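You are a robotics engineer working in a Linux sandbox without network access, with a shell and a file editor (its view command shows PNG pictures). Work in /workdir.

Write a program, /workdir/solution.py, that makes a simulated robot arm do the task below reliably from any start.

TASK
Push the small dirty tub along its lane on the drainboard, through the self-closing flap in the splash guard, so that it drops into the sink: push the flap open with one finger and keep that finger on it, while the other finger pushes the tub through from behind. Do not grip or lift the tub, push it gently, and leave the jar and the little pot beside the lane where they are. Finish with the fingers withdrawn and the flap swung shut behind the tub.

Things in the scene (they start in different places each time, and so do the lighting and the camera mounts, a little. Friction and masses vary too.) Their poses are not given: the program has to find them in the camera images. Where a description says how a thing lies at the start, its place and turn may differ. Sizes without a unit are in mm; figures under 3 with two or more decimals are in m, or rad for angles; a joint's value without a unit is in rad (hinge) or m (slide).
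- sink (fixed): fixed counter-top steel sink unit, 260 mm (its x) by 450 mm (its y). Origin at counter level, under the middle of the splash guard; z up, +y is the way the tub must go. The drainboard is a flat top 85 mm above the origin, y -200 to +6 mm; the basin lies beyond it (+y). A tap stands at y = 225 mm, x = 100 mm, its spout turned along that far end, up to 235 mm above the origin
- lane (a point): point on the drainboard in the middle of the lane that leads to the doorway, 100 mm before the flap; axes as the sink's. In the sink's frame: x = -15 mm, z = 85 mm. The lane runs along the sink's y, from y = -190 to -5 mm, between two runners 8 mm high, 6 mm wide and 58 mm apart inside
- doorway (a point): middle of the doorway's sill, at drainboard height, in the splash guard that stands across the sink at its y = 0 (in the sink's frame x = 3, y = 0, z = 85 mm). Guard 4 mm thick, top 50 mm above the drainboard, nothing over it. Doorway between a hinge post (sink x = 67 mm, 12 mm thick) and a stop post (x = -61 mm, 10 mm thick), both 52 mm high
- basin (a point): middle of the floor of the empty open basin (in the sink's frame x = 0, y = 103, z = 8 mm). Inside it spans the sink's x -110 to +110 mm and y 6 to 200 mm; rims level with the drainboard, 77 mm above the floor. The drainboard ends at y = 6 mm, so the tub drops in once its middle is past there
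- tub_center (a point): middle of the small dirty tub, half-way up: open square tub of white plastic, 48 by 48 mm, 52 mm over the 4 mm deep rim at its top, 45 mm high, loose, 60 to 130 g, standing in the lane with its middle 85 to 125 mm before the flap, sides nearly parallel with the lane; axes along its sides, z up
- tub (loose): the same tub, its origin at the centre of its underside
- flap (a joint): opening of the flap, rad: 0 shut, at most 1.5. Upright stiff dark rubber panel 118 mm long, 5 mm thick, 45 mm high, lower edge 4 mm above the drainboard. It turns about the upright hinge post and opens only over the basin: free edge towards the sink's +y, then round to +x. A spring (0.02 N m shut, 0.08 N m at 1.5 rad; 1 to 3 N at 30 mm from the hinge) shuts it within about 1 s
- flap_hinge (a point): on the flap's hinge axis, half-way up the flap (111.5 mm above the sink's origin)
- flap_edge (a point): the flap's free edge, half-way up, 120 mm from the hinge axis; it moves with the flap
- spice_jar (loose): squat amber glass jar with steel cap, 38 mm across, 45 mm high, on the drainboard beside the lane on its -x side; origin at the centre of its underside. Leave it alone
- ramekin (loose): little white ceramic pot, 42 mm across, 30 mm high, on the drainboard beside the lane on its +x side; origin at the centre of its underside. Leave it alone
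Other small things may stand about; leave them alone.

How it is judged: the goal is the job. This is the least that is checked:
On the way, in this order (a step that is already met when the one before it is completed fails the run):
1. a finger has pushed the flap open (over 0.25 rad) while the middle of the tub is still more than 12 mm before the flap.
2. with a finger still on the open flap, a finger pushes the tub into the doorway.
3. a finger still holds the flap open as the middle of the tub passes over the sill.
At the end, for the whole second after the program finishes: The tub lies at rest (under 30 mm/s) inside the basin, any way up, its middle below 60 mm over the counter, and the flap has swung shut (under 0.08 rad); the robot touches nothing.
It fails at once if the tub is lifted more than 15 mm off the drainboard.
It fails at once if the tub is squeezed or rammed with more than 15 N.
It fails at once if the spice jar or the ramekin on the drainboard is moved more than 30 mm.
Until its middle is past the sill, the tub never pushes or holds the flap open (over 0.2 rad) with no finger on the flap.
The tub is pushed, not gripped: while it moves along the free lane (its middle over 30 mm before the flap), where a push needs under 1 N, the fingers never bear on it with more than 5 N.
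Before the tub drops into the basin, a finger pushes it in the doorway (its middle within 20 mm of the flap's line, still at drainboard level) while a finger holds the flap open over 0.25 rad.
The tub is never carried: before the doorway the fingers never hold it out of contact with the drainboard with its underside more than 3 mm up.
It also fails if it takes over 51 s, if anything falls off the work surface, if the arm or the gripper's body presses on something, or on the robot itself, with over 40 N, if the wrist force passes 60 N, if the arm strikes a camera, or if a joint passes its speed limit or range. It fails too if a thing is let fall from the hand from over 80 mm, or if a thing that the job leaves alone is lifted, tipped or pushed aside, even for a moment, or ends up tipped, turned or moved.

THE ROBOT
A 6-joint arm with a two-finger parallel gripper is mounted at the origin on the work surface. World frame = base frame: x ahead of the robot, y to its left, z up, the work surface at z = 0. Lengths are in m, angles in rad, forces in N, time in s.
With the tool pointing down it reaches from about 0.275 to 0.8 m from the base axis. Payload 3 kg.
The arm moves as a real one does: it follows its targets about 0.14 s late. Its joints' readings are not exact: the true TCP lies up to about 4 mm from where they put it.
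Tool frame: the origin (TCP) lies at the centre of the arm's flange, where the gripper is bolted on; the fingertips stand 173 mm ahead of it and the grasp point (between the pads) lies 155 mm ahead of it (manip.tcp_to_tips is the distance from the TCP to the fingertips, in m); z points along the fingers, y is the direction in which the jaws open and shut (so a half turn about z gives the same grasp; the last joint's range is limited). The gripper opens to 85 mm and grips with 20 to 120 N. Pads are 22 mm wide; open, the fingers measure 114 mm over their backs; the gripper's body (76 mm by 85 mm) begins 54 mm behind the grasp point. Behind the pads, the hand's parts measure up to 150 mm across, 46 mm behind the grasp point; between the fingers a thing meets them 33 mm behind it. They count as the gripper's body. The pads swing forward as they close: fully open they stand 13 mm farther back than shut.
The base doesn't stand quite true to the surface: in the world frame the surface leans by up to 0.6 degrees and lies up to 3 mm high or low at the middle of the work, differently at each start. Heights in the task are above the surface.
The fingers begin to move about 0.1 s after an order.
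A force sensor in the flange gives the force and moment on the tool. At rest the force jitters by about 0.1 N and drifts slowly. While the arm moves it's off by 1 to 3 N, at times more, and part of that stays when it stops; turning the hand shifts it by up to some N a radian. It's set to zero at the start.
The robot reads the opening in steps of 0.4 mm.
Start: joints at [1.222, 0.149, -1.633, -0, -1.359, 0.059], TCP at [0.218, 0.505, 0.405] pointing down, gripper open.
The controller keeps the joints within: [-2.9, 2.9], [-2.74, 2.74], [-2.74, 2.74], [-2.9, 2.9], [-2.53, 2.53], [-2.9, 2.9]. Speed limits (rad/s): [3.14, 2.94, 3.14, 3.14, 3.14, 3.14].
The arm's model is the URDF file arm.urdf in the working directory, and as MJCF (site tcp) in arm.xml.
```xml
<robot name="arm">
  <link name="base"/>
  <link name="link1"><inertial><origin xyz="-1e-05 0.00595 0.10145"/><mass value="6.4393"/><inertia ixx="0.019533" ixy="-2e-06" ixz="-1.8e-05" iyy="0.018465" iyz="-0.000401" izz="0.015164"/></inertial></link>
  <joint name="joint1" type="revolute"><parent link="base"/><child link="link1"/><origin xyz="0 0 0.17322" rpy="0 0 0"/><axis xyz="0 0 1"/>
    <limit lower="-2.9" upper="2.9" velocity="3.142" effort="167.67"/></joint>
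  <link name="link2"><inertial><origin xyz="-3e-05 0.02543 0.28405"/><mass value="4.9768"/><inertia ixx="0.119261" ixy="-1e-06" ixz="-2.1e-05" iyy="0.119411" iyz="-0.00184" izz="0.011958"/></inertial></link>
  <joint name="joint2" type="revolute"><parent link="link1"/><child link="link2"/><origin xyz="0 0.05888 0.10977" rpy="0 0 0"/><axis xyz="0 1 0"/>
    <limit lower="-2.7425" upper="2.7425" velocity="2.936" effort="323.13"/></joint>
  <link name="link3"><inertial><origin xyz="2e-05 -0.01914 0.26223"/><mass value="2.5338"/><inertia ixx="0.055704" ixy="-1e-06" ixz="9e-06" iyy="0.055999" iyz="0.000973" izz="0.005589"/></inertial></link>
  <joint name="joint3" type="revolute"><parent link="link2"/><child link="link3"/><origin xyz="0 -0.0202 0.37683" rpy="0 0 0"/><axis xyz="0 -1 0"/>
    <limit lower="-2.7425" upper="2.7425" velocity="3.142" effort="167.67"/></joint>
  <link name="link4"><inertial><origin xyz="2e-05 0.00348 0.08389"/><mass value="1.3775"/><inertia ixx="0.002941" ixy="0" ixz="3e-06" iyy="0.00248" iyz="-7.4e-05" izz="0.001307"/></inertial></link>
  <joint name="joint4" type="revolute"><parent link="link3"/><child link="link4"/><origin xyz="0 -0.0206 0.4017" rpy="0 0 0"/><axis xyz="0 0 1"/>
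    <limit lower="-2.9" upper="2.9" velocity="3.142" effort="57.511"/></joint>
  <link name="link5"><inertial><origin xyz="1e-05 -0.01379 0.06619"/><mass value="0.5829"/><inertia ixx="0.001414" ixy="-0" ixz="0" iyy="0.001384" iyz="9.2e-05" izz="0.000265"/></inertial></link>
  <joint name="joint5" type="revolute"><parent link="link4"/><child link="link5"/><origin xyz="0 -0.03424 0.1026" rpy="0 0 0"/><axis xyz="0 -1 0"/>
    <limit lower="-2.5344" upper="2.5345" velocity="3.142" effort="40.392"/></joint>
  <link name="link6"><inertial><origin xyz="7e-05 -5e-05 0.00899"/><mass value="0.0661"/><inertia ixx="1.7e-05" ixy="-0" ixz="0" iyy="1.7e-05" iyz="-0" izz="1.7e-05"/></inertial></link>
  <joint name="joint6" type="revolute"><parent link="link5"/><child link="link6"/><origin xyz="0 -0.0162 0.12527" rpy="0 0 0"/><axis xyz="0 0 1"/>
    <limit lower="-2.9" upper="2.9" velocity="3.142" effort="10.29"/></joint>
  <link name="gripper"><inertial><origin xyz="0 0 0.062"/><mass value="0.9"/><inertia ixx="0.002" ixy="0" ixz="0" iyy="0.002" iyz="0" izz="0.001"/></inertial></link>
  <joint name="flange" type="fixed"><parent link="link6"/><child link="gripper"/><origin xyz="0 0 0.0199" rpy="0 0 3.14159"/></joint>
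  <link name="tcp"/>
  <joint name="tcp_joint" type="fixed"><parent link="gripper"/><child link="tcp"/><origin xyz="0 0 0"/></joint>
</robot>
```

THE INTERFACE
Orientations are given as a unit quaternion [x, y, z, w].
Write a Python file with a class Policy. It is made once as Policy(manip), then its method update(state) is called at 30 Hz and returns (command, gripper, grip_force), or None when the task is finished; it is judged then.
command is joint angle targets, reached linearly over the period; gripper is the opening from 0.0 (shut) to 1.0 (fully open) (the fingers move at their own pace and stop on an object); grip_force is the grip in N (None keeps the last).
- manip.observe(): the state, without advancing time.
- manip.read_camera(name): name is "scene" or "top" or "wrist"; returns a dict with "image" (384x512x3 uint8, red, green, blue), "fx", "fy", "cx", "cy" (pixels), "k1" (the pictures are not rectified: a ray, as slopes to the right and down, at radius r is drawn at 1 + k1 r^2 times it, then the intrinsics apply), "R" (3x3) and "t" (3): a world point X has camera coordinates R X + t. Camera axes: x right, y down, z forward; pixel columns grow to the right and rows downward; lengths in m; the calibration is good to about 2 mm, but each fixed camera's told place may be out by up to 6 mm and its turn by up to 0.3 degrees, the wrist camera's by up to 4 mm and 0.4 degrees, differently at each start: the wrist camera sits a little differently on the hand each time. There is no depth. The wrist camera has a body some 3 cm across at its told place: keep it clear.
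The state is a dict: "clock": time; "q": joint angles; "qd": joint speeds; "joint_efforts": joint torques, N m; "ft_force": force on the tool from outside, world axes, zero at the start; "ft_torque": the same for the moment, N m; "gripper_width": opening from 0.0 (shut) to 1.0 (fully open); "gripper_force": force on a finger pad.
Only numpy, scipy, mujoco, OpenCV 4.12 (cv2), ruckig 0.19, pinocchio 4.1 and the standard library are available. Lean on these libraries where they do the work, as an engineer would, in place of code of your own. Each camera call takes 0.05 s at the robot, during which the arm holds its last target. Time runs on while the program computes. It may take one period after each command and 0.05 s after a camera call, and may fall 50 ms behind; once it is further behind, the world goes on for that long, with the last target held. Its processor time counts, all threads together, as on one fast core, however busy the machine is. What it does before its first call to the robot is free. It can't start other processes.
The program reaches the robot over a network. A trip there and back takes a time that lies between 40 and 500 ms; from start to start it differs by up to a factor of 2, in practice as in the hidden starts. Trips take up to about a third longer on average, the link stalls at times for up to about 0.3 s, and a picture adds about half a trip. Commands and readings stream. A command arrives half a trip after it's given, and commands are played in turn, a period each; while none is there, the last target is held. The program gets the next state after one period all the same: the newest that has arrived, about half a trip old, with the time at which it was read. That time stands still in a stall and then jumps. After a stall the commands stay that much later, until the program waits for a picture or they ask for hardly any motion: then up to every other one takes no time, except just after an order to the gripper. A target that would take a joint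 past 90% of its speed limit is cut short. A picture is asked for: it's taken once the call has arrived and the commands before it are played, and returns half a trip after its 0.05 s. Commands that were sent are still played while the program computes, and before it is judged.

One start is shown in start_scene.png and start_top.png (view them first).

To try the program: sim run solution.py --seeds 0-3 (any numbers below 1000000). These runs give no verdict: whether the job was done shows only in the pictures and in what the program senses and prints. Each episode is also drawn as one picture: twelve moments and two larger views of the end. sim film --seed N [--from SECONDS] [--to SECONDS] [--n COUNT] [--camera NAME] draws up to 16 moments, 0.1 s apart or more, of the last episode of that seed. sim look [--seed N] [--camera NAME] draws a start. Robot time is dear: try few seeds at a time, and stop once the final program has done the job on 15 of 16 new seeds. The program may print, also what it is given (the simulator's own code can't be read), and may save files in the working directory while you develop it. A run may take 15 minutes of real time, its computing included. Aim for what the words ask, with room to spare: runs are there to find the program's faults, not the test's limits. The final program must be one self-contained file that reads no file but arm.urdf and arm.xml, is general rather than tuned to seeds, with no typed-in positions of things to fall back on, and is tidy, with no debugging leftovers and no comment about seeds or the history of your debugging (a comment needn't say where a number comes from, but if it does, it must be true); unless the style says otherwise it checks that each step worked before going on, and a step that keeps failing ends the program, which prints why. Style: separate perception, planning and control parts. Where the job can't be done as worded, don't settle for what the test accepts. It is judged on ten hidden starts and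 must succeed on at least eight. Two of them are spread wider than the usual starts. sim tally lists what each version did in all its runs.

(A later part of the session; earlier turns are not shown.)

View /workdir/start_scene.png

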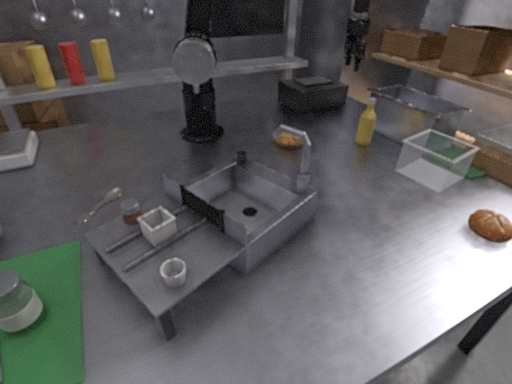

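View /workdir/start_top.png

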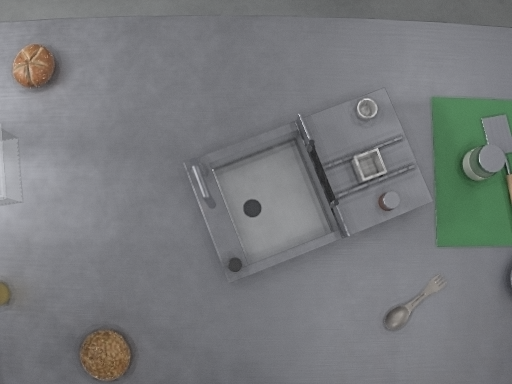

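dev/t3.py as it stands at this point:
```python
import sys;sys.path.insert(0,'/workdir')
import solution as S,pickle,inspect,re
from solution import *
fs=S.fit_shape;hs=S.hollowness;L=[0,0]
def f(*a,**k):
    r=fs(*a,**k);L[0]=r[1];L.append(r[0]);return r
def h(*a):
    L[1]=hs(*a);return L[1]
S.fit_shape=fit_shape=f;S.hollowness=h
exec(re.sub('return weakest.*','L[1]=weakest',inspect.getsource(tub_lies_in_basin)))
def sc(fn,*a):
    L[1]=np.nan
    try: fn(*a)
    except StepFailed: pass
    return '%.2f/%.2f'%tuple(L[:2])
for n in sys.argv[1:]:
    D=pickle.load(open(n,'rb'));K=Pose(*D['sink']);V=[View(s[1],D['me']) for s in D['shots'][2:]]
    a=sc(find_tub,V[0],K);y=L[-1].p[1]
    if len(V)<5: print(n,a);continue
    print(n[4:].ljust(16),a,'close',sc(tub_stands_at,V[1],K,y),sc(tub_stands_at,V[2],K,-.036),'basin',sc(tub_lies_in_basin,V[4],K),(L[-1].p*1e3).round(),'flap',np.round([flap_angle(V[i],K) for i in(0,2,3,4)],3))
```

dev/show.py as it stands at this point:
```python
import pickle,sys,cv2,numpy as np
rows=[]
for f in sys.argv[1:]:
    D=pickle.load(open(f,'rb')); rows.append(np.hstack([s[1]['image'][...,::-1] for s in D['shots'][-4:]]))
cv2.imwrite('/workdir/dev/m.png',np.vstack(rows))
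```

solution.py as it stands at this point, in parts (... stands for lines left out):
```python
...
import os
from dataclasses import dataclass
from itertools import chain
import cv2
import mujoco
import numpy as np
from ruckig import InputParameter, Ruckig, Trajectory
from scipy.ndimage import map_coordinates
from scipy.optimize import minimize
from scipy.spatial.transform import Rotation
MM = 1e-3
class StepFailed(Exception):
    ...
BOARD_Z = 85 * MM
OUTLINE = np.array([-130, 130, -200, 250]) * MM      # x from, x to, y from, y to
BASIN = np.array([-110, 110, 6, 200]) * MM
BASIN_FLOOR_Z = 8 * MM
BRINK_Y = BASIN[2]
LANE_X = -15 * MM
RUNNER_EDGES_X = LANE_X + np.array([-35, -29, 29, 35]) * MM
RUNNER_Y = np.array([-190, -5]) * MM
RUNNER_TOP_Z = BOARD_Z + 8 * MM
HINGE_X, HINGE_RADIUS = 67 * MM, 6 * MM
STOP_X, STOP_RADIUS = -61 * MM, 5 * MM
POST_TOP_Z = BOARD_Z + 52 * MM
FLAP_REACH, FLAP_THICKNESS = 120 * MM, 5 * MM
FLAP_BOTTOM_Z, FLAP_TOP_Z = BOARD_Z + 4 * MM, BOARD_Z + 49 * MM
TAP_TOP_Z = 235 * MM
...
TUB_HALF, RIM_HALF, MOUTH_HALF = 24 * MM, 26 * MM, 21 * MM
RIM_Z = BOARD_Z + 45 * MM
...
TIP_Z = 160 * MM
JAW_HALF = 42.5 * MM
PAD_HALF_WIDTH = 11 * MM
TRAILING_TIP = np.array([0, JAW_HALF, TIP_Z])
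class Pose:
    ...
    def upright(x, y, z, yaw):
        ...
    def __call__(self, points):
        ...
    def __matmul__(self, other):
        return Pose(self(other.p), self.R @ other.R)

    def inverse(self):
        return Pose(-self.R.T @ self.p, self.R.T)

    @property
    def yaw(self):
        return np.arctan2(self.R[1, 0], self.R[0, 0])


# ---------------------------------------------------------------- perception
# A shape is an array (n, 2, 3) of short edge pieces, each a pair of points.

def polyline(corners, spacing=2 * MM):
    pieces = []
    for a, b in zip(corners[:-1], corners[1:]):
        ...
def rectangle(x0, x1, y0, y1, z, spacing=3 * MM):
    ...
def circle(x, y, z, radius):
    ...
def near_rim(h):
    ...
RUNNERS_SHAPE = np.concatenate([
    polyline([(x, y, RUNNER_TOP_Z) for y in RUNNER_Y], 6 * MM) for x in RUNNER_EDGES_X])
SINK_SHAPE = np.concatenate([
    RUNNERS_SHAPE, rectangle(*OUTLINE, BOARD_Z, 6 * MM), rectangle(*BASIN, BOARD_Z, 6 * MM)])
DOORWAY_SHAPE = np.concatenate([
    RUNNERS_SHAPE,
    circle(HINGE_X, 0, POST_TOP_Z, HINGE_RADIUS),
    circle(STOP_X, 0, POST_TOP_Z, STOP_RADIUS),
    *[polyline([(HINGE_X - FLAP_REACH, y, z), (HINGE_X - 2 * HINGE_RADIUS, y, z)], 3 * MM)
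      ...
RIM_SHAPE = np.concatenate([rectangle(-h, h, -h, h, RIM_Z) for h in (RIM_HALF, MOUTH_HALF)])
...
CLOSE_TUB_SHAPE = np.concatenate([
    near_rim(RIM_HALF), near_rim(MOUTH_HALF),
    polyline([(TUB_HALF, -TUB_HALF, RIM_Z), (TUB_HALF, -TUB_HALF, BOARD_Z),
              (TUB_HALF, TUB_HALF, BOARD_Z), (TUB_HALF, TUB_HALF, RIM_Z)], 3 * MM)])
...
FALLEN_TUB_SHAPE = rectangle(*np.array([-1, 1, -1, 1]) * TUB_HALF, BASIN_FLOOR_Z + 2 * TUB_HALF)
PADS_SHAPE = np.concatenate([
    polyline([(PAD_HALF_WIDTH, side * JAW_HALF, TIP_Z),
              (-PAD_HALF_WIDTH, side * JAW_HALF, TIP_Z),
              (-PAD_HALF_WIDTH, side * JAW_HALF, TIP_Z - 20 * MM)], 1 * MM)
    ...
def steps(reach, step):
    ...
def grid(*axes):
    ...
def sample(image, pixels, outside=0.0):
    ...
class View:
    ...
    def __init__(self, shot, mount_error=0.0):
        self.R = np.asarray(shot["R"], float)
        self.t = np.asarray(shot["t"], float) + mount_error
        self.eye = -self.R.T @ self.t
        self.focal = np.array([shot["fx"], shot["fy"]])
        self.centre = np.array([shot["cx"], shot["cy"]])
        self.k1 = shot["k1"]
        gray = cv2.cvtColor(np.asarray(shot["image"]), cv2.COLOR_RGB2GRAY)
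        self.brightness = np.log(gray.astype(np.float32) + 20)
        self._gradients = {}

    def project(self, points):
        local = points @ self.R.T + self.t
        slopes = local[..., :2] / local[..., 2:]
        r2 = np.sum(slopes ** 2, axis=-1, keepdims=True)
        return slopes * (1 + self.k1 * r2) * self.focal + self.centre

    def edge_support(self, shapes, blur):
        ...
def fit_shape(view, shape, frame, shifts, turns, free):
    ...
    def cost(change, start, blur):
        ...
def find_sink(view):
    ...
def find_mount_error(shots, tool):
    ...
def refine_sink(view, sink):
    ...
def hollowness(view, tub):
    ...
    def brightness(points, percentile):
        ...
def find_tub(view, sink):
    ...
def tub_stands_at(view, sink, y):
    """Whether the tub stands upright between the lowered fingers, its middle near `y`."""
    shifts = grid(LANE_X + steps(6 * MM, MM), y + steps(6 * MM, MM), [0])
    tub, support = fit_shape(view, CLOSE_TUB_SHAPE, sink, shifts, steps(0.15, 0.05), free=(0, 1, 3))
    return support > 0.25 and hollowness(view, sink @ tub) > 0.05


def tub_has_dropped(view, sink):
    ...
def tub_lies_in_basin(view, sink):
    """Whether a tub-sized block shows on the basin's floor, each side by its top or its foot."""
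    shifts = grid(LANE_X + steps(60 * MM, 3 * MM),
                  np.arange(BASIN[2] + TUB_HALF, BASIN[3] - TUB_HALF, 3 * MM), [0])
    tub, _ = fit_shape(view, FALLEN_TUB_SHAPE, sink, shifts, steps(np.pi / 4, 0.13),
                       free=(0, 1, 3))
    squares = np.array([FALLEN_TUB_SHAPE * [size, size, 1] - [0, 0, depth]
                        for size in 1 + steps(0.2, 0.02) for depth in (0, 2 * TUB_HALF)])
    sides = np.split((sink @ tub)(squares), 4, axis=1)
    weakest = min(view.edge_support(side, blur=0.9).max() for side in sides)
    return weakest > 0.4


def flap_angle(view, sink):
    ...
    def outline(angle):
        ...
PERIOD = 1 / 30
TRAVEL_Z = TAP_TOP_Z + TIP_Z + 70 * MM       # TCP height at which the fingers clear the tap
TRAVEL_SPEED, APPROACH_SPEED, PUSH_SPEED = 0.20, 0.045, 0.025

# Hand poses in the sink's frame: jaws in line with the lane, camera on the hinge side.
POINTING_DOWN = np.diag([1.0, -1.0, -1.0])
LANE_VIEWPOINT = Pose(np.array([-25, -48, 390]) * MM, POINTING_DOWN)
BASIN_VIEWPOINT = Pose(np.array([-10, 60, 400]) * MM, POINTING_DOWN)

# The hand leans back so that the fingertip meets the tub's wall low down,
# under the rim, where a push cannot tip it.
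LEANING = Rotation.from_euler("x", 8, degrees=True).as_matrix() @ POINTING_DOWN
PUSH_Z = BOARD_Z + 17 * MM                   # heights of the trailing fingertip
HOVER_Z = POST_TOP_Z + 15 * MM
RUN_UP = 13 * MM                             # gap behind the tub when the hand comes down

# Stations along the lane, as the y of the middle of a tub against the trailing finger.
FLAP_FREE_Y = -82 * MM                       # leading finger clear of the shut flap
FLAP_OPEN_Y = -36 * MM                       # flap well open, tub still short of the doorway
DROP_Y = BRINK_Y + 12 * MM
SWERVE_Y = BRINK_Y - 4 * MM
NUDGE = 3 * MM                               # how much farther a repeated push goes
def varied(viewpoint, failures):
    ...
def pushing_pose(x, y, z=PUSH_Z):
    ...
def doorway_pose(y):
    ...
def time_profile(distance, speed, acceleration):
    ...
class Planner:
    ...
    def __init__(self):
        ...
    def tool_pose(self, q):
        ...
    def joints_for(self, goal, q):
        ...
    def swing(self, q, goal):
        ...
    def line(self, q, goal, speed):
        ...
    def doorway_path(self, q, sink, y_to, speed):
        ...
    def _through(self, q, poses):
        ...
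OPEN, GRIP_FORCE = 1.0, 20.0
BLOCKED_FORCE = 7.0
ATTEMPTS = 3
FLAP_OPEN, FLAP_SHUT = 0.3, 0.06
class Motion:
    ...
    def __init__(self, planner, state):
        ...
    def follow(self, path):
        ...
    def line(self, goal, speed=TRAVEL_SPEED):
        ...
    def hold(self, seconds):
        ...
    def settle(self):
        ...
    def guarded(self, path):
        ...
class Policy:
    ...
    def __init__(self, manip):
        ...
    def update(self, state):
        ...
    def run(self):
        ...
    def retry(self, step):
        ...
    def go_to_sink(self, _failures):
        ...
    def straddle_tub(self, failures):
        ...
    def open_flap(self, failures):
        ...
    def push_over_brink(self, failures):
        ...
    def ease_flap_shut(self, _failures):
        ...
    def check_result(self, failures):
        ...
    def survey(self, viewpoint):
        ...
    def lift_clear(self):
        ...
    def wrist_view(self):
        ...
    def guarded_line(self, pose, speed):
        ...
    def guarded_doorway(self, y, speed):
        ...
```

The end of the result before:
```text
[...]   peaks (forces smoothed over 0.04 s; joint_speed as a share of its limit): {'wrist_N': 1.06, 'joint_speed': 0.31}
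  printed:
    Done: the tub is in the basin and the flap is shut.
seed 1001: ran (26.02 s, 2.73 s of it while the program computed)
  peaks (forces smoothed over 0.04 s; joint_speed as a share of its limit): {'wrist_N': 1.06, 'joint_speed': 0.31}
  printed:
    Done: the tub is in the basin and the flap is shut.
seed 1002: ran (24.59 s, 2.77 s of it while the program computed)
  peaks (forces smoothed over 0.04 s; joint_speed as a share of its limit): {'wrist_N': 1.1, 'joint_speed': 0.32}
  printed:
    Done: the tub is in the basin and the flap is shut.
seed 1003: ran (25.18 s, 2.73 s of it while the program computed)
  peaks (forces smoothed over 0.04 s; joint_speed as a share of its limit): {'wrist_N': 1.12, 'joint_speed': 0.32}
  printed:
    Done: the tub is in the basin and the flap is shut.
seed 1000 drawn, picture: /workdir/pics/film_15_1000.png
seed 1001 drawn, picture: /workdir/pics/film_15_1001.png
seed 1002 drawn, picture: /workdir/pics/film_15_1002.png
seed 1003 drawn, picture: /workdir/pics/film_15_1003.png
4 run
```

```bash
cd /workdir; python3 - <<'E'
s=open('solution.py').read()
s=s.replace('''
    @property
    def yaw(self):
        return np.arctan2(self.R[1, 0], self.R[0, 0])
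''','').replace("where a push cannot tip it.","where a push slides it rather than tips it.")
open('solution.py','w').write(s)
E
grep -n '\.yaw' solution.py; sim run solution.py --seeds 2000-2003; sim run solution.py --seeds 2004-2007
```

```text
seed 2000: ran (25.46 s, 2.73 s of it while the program computed)
  peaks (forces smoothed over 0.04 s; joint_speed as a share of its limit): {'wrist_N': 1.06, 'joint_speed': 0.32}
  printed:
    Done: the tub is in the basin and the flap is shut.
seed 2001: ran (26.92 s, 2.76 s of it while the program computed)
  peaks (forces smoothed over 0.04 s; joint_speed as a share of its limit): {'wrist_N': 1.26, 'joint_speed': 0.31}
  printed:
    Done: the tub is in the basin and the flap is shut.
seed 2002: ran (25.84 s, 2.73 s of it while the program computed)
  peaks (forces smoothed over 0.04 s; joint_speed as a share of its limit): {'wrist_N': 2.72, 'joint_speed': 0.32}
  printed:
    Done: the tub is in the basin and the flap is shut.
seed 2003: ran (30.12 s, 4.21 s of it while the program computed)
  peaks (forces smoothed over 0.04 s; joint_speed as a share of its limit): {'wrist_N': 1.9, 'joint_speed': 0.32}
  printed:
    Trying again: the tub is not to be seen in the basin.
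    Trying again: the tub is not to be seen in the basin.
    Stopped: the tub is not to be seen in the basin.
seed 2000 drawn, picture: /workdir/pics/film_19_2000.png
seed 2001 drawn, picture: /workdir/pics/film_19_2001.png
seed 2002 drawn, picture: /workdir/pics/film_19_2002.png
seed 2003 drawn, picture: /workdir/pics/film_19_2003.png
4 run
seed 2004: ran (12.14 s, 3.31 s of it while the program computed)
  peaks (forces smoothed over 0.04 s; joint_speed as a share of its limit): {'wrist_N': 1.1, 'joint_speed': 0.32}
  printed:
    Trying again: no tub stands in the lane.
    Trying again: no tub stands in the lane.
    Stopped: no tub stands in the lane.
seed 2005: ran (25.26 s, 2.77 s of it while the program computed)
  peaks (forces smoothed over 0.04 s; joint_speed as a share of its limit): {'wrist_N': 1.07, 'joint_speed': 0.31}
  printed:
    Done: the tub is in the basin and the flap is shut.
seed 2006: ran (24.37 s, 2.65 s of it while the program computed)
  peaks (forces smoothed over 0.04 s; joint_speed as a share of its limit): {'wrist_N': 1.09, 'joint_speed': 0.32}
  printed:
    Done: the tub is in the basin and the flap is shut.
seed 2007: ran (25.02 s, 2.64 s of it while the program computed)
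  peaks (forces smoothed over 0.04 s; joint_speed as a share of its limit): {'wrist_N': 1.08, 'joint_speed': 0.32}
  printed:
    Done: the tub is in the basin and the flap is shut.
seed 2004 drawn, picture: /workdir/pics/film_23_2004.png
seed 2005 drawn, picture: /workdir/pics/film_23_2005.png
seed 2006 drawn, picture: /workdir/pics/film_23_2006.png
seed 2007 drawn, picture: /workdir/pics/film_23_2007.png
4 run
```

```bash
cd /workdir; cat > dev/ends.py <<'E'
import sys,glob,os,cv2,numpy as np
ims=[]
for s in sys.argv[1:]:
    f=max(glob.glob(f'/workdir/pics/film_*_{s}.png'),key=os.path.getmtime)
    ims.append(cv2.putText(cv2.resize(cv2.imread(f)[675:],(1000,375)),s,(5,45),0,1,(0,0,255),2))
cv2.imwrite('/workdir/dev/m.png',np.vstack([np.hstack(ims[i:i+2]) for i in range(0,len(ims),2)]))
E
python3 dev/ends.py $(seq 2000 2007) 1000 1001
```

View /workdir/dev/m.png

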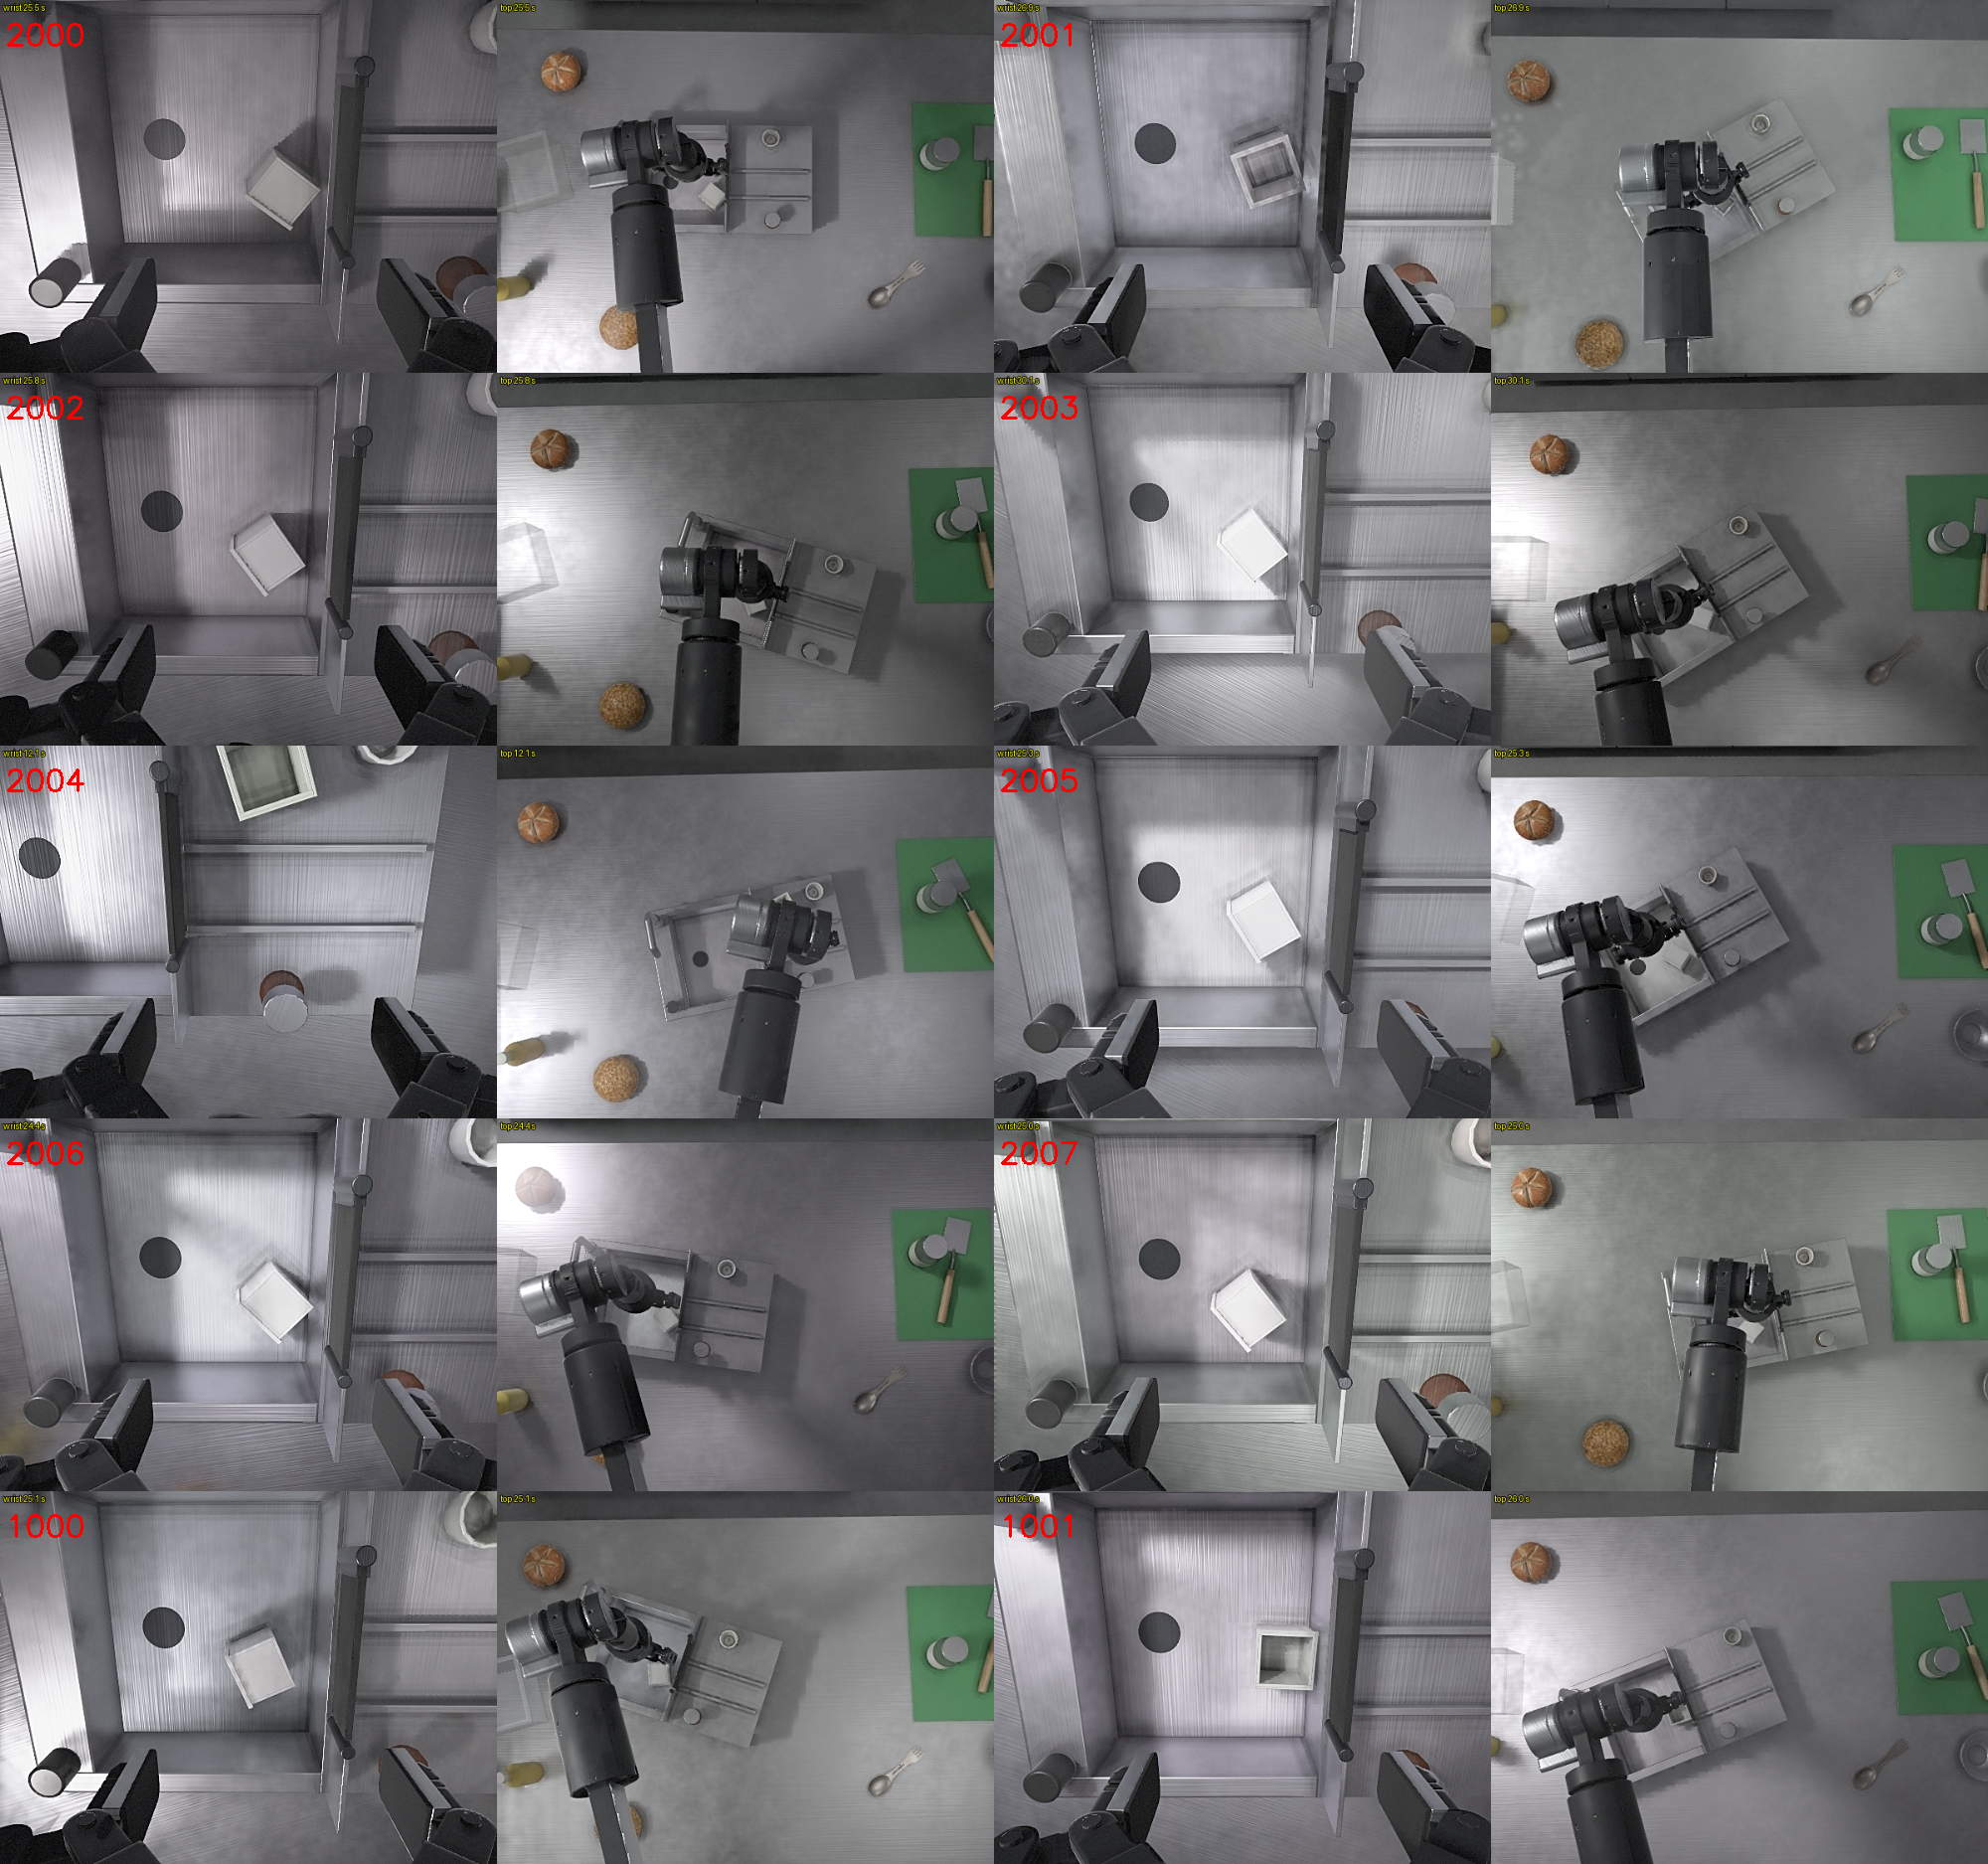

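```bash
cd /workdir; cat solution.py dev/hook.py > dev/logged.py; sim run dev/logged.py --seeds 2002,2003 | tee dev/out.txt; F=$(grep -o 'dev/r_[-0-9_]*.pkl' dev/out.txt); python3 dev/t3.py $F; cat > dev/f.py <<'E'
import sys;sys.path.insert(0,'/workdir')
from solution import *
import pickle
P=Planner()
for n in sys.argv[1:]:
    D=pickle.load(open(n,'rb'));K=Pose(*D['sink']);print(n)
    for st,q in D['log'][::4]:
        t=(K.inverse()@P.tool_pose(st['q']))(TRAILING_TIP)*1e3+[0,24,-85]
        if t[2]<30 and st['clock']<20: print('%.2f'%st['clock'],t.round(1),(K.R.T@st['ft_force']).round(1))
E
python3 dev/f.py $(echo $F | cut -d' ' -f1)
```

```text
seed 2002: stopped at 0.40 s: the program stopped with an error, or used up its computing time (0.4 s)
  peaks (forces smoothed over 0.04 s; joint_speed as a share of its limit): {'wrist_N': 0.01, 'joint_speed': 0.0}
  printed:
    Traceback (most recent call last):
      File "/workdir/dev/logged.py", line 627, in update
        r=super().update(st); s.log.append((st,s.motion.target))
      File "/workdir/dev/logged.py", line 509, in update
        target = next(self.script, None)
      File "/workdir/dev/logged.py", line 516, in run
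        yield from self.retry(step)
      File "/workdir/dev/logged.py", line 526, in retry
        return (yield from step(failures))
                ^^^^^^^^^^^^^^^^^^^^^^^^^
      File "/workdir/dev/logged.py", line 534, in go_to_sink
        self.sink = find_sink(View(self.manip.read_camera("top")))
                    ~~~~~~~~~^^^^^^^^^^^^^^^^^^^^^^^^^^^^^^^^^^^^^
      File "/workdir/dev/logged.py", line 231, in find_sink
        change, support = fit_shape(view, SINK_SHAPE, rough, grid(near, near, [0]),
                          ~~~~~~~~~^^^^^^^^^^^^^^^^^^^^^^^^^^^^^^^^^^^^^^^^^^^^^^^^
      File "/workdir/dev/logged.py", line 618, in fit_shape
        r=_fs(view,shape,*a,**k); print(' fit',len(shape),np.round(r[0].p*1e3,1),'%.1f deg %.2f'%(np.degrees(r[0].yaw),r[1])); return r
                                                                                                             ^^^^^^^^
    AttributeError: 'Pose' object has no attribute 'yaw'
seed 2003: stopped at 0.47 s: the program stopped with an error, or used up its computing time (0.47 s)
  peaks (forces smoothed over 0.04 s; joint_speed as a share of its limit): {'wrist_N': 0.02, 'joint_speed': 0.0}
  printed:
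    Traceback (most recent call last):
      File "/workdir/dev/logged.py", line 627, in update
        r=super().update(st); s.log.append((st,s.motion.target))
      File "/workdir/dev/logged.py", line 509, in update
        target = next(self.script, None)
      File "/workdir/dev/logged.py", line 516, in run
        yield from self.retry(step)
      File "/workdir/dev/logged.py", line 526, in retry
        return (yield from step(failures))
                ^^^^^^^^^^^^^^^^^^^^^^^^^
      File "/workdir/dev/logged.py", line 534, in go_to_sink
        self.sink = find_sink(View(self.manip.read_camera("top")))
                    ~~~~~~~~~^^^^^^^^^^^^^^^^^^^^^^^^^^^^^^^^^^^^^
      File "/workdir/dev/logged.py", line 231, in find_sink
        change, support = fit_shape(view, SINK_SHAPE, rough, grid(near, near, [0]),
                          ~~~~~~~~~^^^^^^^^^^^^^^^^^^^^^^^^^^^^^^^^^^^^^^^^^^^^^^^^
      File "/workdir/dev/logged.py", line 618, in fit_shape
        r=_fs(view,shape,*a,**k); print(' fit',len(shape),np.round(r[0].p*1e3,1),'%.1f deg %.2f'%(np.degrees(r[0].yaw),r[1])); return r
                                                                                                             ^^^^^^^^
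    AttributeError: 'Pose' object has no attribute 'yaw'
2 run
```

```bash
cd /workdir; sed -i 's/r\[0\].yaw/np.arctan2(r[0].R[1,0],r[0].R[0,0])/' dev/hook.py; cat solution.py dev/hook.py > dev/logged.py; sim run dev/logged.py --seeds 2002,2003 | tee dev/out.txt; F=$(grep -o 'dev/r_[-0-9_]*.pkl' dev/out.txt); python3 dev/t3.py $F; python3 dev/f.py $(echo $F | cut -d' ' -f1)
```

```text
seed 2002: ran (26.02 s, 2.95 s of it while the program computed)
  peaks (forces smoothed over 0.04 s; joint_speed as a share of its limit): {'wrist_N': 2.7, 'joint_speed': 0.32}
  printed:
     fit 498 [-0.6  1.6  0. ] -0.2 deg 0.55
     fit 84 [ 2.4 -0.5 -1.4] 0.0 deg 0.86
     fit 276 [ 0.6 -9.8 -0.5] -0.1 deg 0.68
     fit 124 [ -13.4 -114.2    0. ] -2.0 deg 0.72
     fit 139 [ -12.4 -113.9    0. ] -2.1 deg 0.63
     fit 139 [-13.8 -35.8   0. ] 0.0 deg 0.65
     fit 64 [-34.  50.   0.] 34.0 deg 0.64
    Done: the tub is in the basin and the flap is shut.
    /workdir/dev/r_469_-111.pkl [0.1, 0.3, 5.7, 10.0, 14.6, 18.0, 23.9]
seed 2003: ran (30.33 s, 4.42 s of it while the program computed)
  peaks (forces smoothed over 0.04 s; joint_speed as a share of its limit): {'wrist_N': 1.72, 'joint_speed': 0.32}
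  printed:
     fit 498 [-1.3 -0.   0. ] -1.1 deg 0.62
     fit 84 [-1.2 -1.4  1.6] 0.0 deg 0.83
     fit 276 [ 0.5 -6.2 -6. ] -0.5 deg 0.67
     fit 124 [ -12.6 -119.2    0. ] -1.5 deg 0.69
     fit 139 [ -12.1 -119.     0. ] -1.4 deg 0.62
     fit 139 [-14.1 -36.2   0. ] -0.0 deg 0.64
     fit 64 [-62.4 120.8   0. ] 0.5 deg 0.43
    Trying again: the tub is not to be seen in the basin.
     fit 64 [-31.1  56.8   0. ] 28.2 deg 0.44
    Trying again: the tub is not to be seen in the basin.
     fit 64 [-31.   56.5   0. ] 27.9 deg 0.47
    Done: the tub is in the basin and the flap is shut.
    /workdir/dev/r_486_46.pkl [0.2, 0.4, 5.6, 9.9, 14.8, 18.2, 24.0, 26.2, 28.2]
seed 2002 drawn, picture: /workdir/pics/film_27_2002.png
seed 2003 drawn, picture: /workdir/pics/film_27_2003.png
2 run
r_469_-111.pkl   0.72/0.52 close 0.63/0.18 0.65/0.12 basin 0.64/0.59 [-34.  50.   0.] flap [ 0.01   0.475  1.015 -0.   ]
r_486_46.pkl     0.69/0.56 close 0.62/0.63 0.64/0.51 basin 0.43/0.07 [-62. 121.   0.] flap [-0.005  0.47   1.    -0.005]
dev/r_469_-111.pkl
9.32 [ -13.2 -127.1   29.1] [0.7 0.8 0.4]
9.46 [ -13.3 -127.1   23.5] [-0.   0.7 -0. ]
9.59 [ -13.4 -127.1   19.2] [0.  0.7 0.6]
9.72 [ -13.4 -127.1   17.3] [ 0.4  1.1 -0.1]
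10.20 [ -13.3 -127.1   17.1] [0.6 1.3 0. ]
10.33 [ -13.3 -127.1   17.1] [0.4 1.4 0.2]
10.47 [ -13.2 -127.1   17.1] [0.6 1.2 0.2]
10.60 [ -13.9 -127.    16.5] [0.6 1.3 0.1]
10.73 [ -14.7 -126.6   15.7] [ 0.9  1.3 -0.2]
10.87 [ -15.  -122.9   14.8] [ 0.5  0.5 -0.3]
11.00 [ -14.9 -117.8   14.3] [0.2 1.3 0.1]
11.13 [ -14.2 -113.7   15.6] [1.  0.9 0.2]
11.27 [ -13.8 -110.    16.6] [ 0.7  0.1 -0.2]
11.40 [ -13.8 -106.7   16.8] [ 0.1  0.6 -0.2]
11.53 [ -13.8 -103.4   16.9] [1.1 0.1 0.1]
11.67 [ -13.9 -100.2   17. ] [ 0.2  0.3 -0.5]
11.80 [-13.9 -96.9  17. ] [ 0.5  0.8 -0.8]
11.93 [-14.  -93.4  17. ] [ 0.3  1.2 -0.2]
12.07 [-14. -90.  17.] [0.1 0.6 0.4]
12.20 [-14.1 -86.7  17. ] [ 0.5 -0.1  0.3]
12.33 [-14.1 -83.4  17. ] [ 0.3  0.8 -0.6]
12.47 [-14.2 -80.2  17. ] [-0.   0.8  0.4]
12.60 [-14.3 -76.9  17. ] [-0.1 -0.1 -0.1]
12.73 [-14.3 -73.6  17. ] [ 0.7  0.2 -0.1]
12.87 [-14.4 -70.4  17. ] [ 0.6 -0.2 -0. ]
13.00 [-14.3 -67.1  17.1] [ 0.9 -0.1  0.2]
13.13 [-14.5 -63.4  17. ] [ 0.6 -0.7 -0. ]
13.27 [-14.5 -60.1  17. ] [1.1 0.2 0.6]
13.40 [-14.6 -56.8  17. ] [ 1.  -0.2  0.4]
13.53 [-14.7 -53.5  17. ] [1.  0.6 0.2]
13.67 [-14.8 -50.2  17. ] [ 0.2  0.6 -0.3]
13.80 [-14.8 -47.   17. ] [0.4 0.3 0.3]
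13.93 [-14.9 -43.6  17. ] [ 0.1 -0.2 -0.2]
14.07 [-14.9 -40.4  17. ] [ 0.8  0.7 -0.3]
14.20 [-15.  -37.8  17. ] [ 0.7 -0.   0. ]
14.33 [-15.  -36.4  17. ] [ 0.4 -0.2 -0.5]
14.84 [-15. -36.  17.] [ 0.4 -0.4 -0.6]
14.97 [-15. -36.  17.] [ 0.5 -0.1 -0.2]
15.11 [-15.1 -35.9  17. ] [ 0.2 -0.2 -0.4]
15.24 [-15.1 -34.1  17. ] [ 0.8 -0.8 -0.8]
15.38 [-14.6 -31.1  17. ] [ 0.4 -1.2 -0.5]
15.51 [-15.2 -27.8  16.9] [ 1.  -0.6  0. ]
15.64 [-15.1 -24.5  17.1] [ 0.5 -0.5 -0. ]
15.78 [-15.  -21.3  17.1] [ 0.5 -0.4 -0.2]
15.91 [-15.  -18.   17.1] [ 0.6 -0.5  0.2]
16.04 [-14.9 -14.7  17.1] [-0.1 -1.1  0. ]
16.18 [-15.  -11.3  17. ] [ 0.2 -0.7  0.5]
16.31 [-15.1  -7.7  17. ] [ 0.1 -0.3  0.1]
16.44 [-15.1  -4.4  17. ] [ 1.4 -0.1  0.1]
16.57 [-15.2  -1.1  17. ] [ 0.5 -0.1 -0.2]
16.71 [-15.3   2.2  17. ] [-0.1  0.1  0.2]
16.84 [-15.5   5.3  17. ] [ 0.7 -0.2  0.1]
16.98 [-12.9   8.6  17.3] [-1.1  0.6 -1.3]
17.11 [-8.1 12.1 17.3] [-1.1  0.3 -0.7]
17.24 [-4.1 15.3 17. ] [-0.1  0.1 -0.1]
17.38 [-1.  17.6 16.8] [-0.1  0.3  0.6]
17.51 [-0.1 18.3 16.8] [-0.  -0.2  0.6]
17.64 [-0.  18.4 16.8] [-0.3  0.1  0. ]
17.77 [ 0.  18.4 16.9] [-0.2  0.1 -0.2]
18.12 [ 0.1 18.4 17. ] [-0.2  0.5 -0. ]
18.25 [ 0.2 18.  17. ] [-0.9  0.9  0.3]
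18.38 [ 0.2 18.  17. ] [-0.8  1.   0.3]
18.52 [-1.4 17.6 16.6] [0.9 0.8 0.3]
18.65 [-8.6 12.3 16.2] [-0.3  1.8 -0.3]
18.78 [-13.4   5.   16.9] [ 0.   1.3 -0.4]
18.92 [-13.5  -2.1  17.4] [ 0.   1.2 -0.7]
19.05 [-14.3  -8.6  17.2] [-0.7  0.5 -0.3]
19.18 [-14.6 -14.7  17. ] [-0.3  1.5  0.3]
19.32 [-14.8 -20.7  17. ] [-0.   1.3  0.4]
19.45 [-15.  -26.6  17. ] [ 0.2  0.6 -0.1]
19.58 [-15.3 -32.5  16.9] [0.1 0.9 0.2]
19.72 [-15.6 -38.4  17. ] [ 0.6  0.9 -0.4]
19.85 [-16.  -44.3  16.9] [0.6 1.8 0.5]
19.98 [-16.4 -50.1  17. ] [-1.   0.7  0.1]
```

```bash
cd /workdir; sed -i "s/\[::4\]/[::1]/; s/if t\[2\]<30 and st\['clock'\]<20/if t[2]<20 and st['clock']<17.6 and (-121<t[1]<-106 or 0<t[1]<15)/" dev/f.py; python3 dev/f.py dev/r_469_-111.pkl dev/r_486_46.pkl; sim film --seed 2002 --from 16.4 --to 17.5 --n 12 --camera wrist; python3 dev/show.py dev/r_469_-111.pkl dev/r_486_46.pkl
```

View /workdir/dev/m.png

```text
dev/r_469_-111.pkl
10.93 [ -15.  -120.4   14.3] [-0.3  1.2 -0.6]
10.97 [ -15.  -119.    14.2] [-0.5  1.1 -0.4]
11.00 [ -14.9 -117.8   14.3] [0.2 1.3 0.1]
11.03 [ -14.7 -116.6   14.6] [ 0.7  1.3 -0.4]
11.07 [ -14.5 -115.6   15. ] [ 0.8  1.3 -0.6]
11.10 [ -14.4 -114.6   15.3] [ 0.4  1.2 -0.1]
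11.13 [ -14.2 -113.7   15.6] [1.  0.9 0.2]
11.17 [ -14.1 -112.7   15.9] [ 1.1  0.3 -0.5]
11.20 [ -13.9 -111.8   16.2] [ 1.   0.5 -0. ]
11.23 [ -13.8 -110.9   16.4] [ 0.6  0.6 -0.4]
11.27 [ -13.8 -110.    16.6] [ 0.7  0.1 -0.2]
11.30 [ -13.8 -109.2   16.7] [0.8 0.3 0.2]
11.33 [ -13.8 -108.4   16.7] [ 0.4  0.6 -0.2]
11.37 [ -13.8 -107.5   16.8] [-0.   0.5 -0.3]
11.40 [ -13.8 -106.7   16.8] [ 0.1  0.6 -0.2]
16.64 [-15.2   0.5  17. ] [ 0.3 -0.5  0.2]
16.68 [-15.3   1.3  17. ] [ 0.2 -0.1 -0.3]
16.71 [-15.3   2.2  17. ] [-0.1  0.1  0.2]
16.74 [-15.3   3.   17. ] [-0.  0.  0.]
16.77 [-15.4   3.8  17. ] [ 0.4 -0.  -0.2]
16.81 [-15.4   4.5  17. ] [ 1.  -0.6  0.2]
16.84 [-15.5   5.3  17. ] [ 0.7 -0.2  0.1]
16.88 [-15.4   6.1  17. ] [ 0.4 -0.5 -0. ]
16.91 [-14.9   6.9  17.1] [ 0.3  0.3 -0.2]
16.94 [-14.    7.8  17.2] [-0.   0.3 -1. ]
16.98 [-12.9   8.6  17.3] [-1.1  0.6 -1.3]
17.01 [-11.6   9.5  17.4] [-0.8  1.2 -1.5]
17.04 [-10.4  10.4  17.4] [-0.1  0.4 -1.1]
17.07 [-9.2 11.3 17.3] [-0.9  0.1 -0.7]
17.11 [-8.1 12.1 17.3] [-1.1  0.3 -0.7]
17.14 [-7.  13.  17.2] [-1.   0.6 -0.5]
17.18 [-6.  13.8 17.1] [-0.2  0.2 -0.5]
17.21 [-5.  14.6 17. ] [-0.6  0.2 -0.6]
dev/r_486_46.pkl
11.03 [ -13.6 -121.    16.1] [ 2.5 -0.3  0. ]
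11.07 [ -13.4 -120.1   16.4] [ 2.3 -0.2  0.4]
11.10 [ -13.3 -119.2   16.5] [ 2.8 -0.1  0.2]
11.13 [ -13.3 -118.4   16.7] [ 2.9 -0.5  0.2]
11.17 [ -13.2 -117.5   16.7] [ 2.3 -0.2  0. ]
11.20 [ -13.2 -116.7   16.8] [ 2.7 -0.3  0.3]
11.23 [ -13.2 -115.9   16.8] [ 2.7 -0.5 -0.3]
11.27 [ -13.2 -114.9   16.8] [ 2.4  0.3 -0.2]
11.30 [ -13.1 -113.9   16.9] [ 2.7  0.4 -0.3]
11.33 [ -13.1 -113.    16.9] [ 2.5 -0.1 -0.6]
11.37 [ -13.1 -112.2   16.9] [ 1.8  0.  -0.2]
11.40 [ -13.1 -111.4   16.9] [ 2.  -0.5  0.1]
11.43 [ -13.1 -110.6   16.9] [ 2.2 -0.3  0.3]
11.47 [ -13.2 -109.8   16.9] [ 1.8 -0.2 -0.1]
11.50 [ -13.2 -109.    17. ] [ 2.  -0.1 -0.6]
11.53 [ -13.2 -108.2   17. ] [ 2.   0.3 -0.2]
11.57 [ -13.3 -107.4   17. ] [ 1.7  0.  -0.3]
11.60 [ -13.3 -106.6   17. ] [ 1.5 -0.1 -0.2]
16.88 [-15.    0.5  17. ] [ 1.8 -1.2  0. ]
16.91 [-15.    1.3  17. ] [ 1.2 -1.5 -0. ]
16.94 [-14.9   2.1  17. ] [ 1.2 -1.3 -0.3]
16.98 [-14.7   3.   17. ] [ 0.9 -0.9 -0.3]
17.01 [-14.4   3.8  17.1] [ 1.4 -1.5  0.2]
17.04 [-13.9   4.6  17.1] [ 2.3 -1.   0.4]
17.07 [-13.5   5.5  17.1] [ 2.  -1.3 -0.2]
17.11 [-13.    6.4  17.1] [ 1.4 -0.6 -0.1]
17.14 [-12.6   7.3  17.1] [ 1.7 -0.9 -0.1]
17.18 [-12.1   8.3  17. ] [ 1.1 -0.7 -0.2]
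17.21 [-11.6   9.3  17.1] [ 1.3 -1.7 -0. ]
17.24 [-11.1  10.3  17. ] [ 1.3 -1.3  0.3]
17.27 [-10.7  11.3  17. ] [ 1.6 -1.   0.6]
17.31 [-10.1  12.3  17.1] [ 1.7 -0.4  0.1]
17.34 [-9.2 13.1 17.3] [ 0.8  0.1 -0.3]
17.38 [-8.1 13.8 17.5] [ 0.1 -0.1  0.2]
17.41 [-6.8 14.5 17.6] [1.2 0.5 0.5]
picture: /workdir/pics/part_1_2002.png
```

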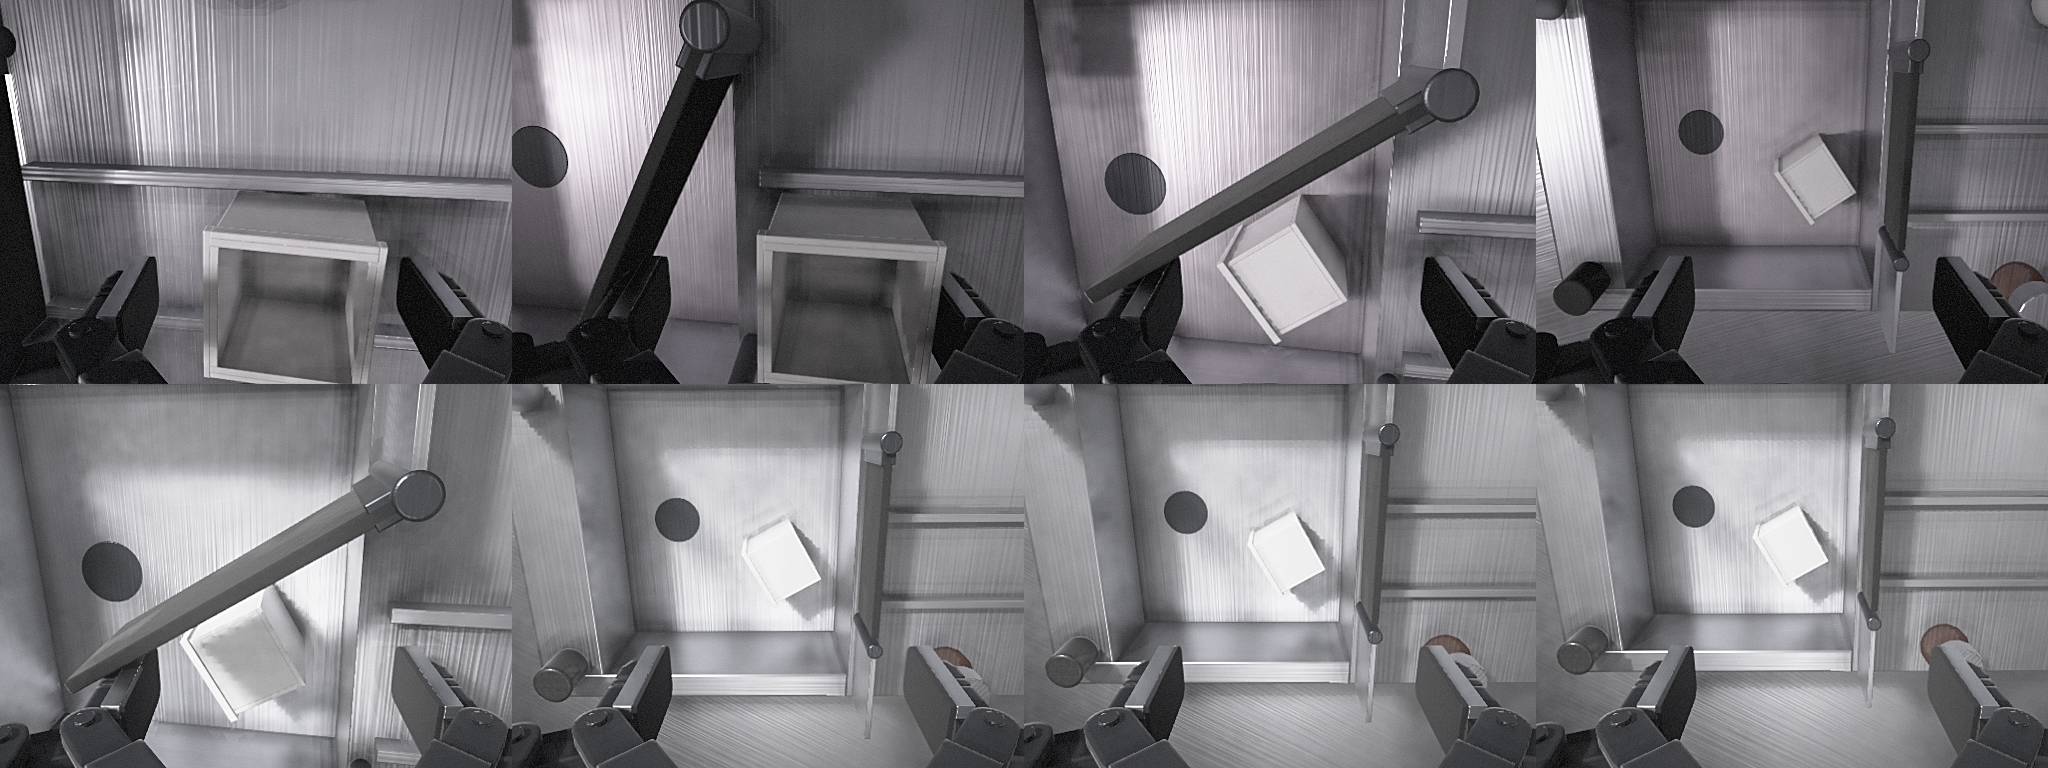

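```bash
cd /workdir; python3 - <<'E'
s=open('solution.py').read()
s=s.replace("return support > 0.25 and hollowness(view, sink @ tub) > 0.05","return support + hollowness(view, sink @ tub) > 0.45")
s=s.replace('''    def project(self, points):''','''    def equalized(self):
        """The same view with its local contrast raised, to make out white things in glare."""
        gray = cv2.createCLAHE(clipLimit=4.0).apply(self._gray)
        image = cv2.cvtColor(gray, cv2.COLOR_GRAY2RGB)
        return View({**self._shot, "image": image, "t": self.t})

    def project(self, points):''')
s=s.replace('''        gray = cv2.cvtColor(np.asarray(shot["image"]), cv2.COLOR_RGB2GRAY)
        self.brightness = np.log(gray.''','''        self._shot = shot
        self._gray = cv2.cvtColor(np.asarray(shot["image"]), cv2.COLOR_RGB2GRAY)
        self.brightness = np.log(self._gray.''')
s=s.replace('''    shifts = grid(LANE_X + steps(60 * MM, 3 * MM),''','''    view = view.equalized()
    shifts = grid(LANE_X + steps(39 * MM, 3 * MM),''').replace("weakest > 0.4","weakest > 0.45")
open('solution.py','w').write(s)
E
python3 dev/t3.py dev/r_*.pkl
```

```text
r_462_-203.pkl   0.73/0.62 close 0.67/0.63 0.71/0.54 basin 0.63/0.66 [-40.  58.   0.] flap [-0.005  0.47   1.005 -0.005]
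r_469_-111.pkl   0.72/0.52 close 0.63/0.18 0.65/0.12 basin 0.73/0.72 [-34.  50.   0.] flap [ 0.01   0.475  1.015 -0.   ]
r_486_46.pkl     0.69/0.56 close 0.62/0.63 0.64/0.51 basin 0.54/0.68 [-28.  53.   0.] flap [-0.005  0.47   1.    -0.005]
r_528_-68.pkl    0.77/0.57 close 0.54/0.34 0.55/0.34 basin 0.69/0.73 [-22.  55.   0.] flap [ 0.005  0.475  1.005 -0.   ]
r_542_122.pkl    0.73/0.51 close 0.67/0.32 0.67/0.33 basin 0.75/0.74 [-21.  56.   0.] flap [ 0.005  0.475  1.015 -0.   ]
r_556_127.pkl    0.75/0.52 close 0.43/0.35 0.44/0.20 basin 0.71/0.66 [-18.  35.   0.] flap [-0.005  0.475  1.01  -0.   ]
r_576_118.pkl    0.68/0.65 close 0.58/0.57 0.71/0.54 basin 0.62/0.75 [-27.  46.   0.] flap [0.005 0.47  1.005 0.005]
r_596_-56.pkl    0.47/-0.15 close 0.41/-0.05 0.29/-0.22 basin 0.45/0.25 [ 15. 157.   0.] flap [ 0.005  0.475  1.005 -0.005]
r_606_-5.pkl     0.75/0.57 close 0.46/0.24 0.47/0.19 basin 0.72/0.73 [-28.  53.   0.] flap [-0.     0.485  1.    -0.005]
```

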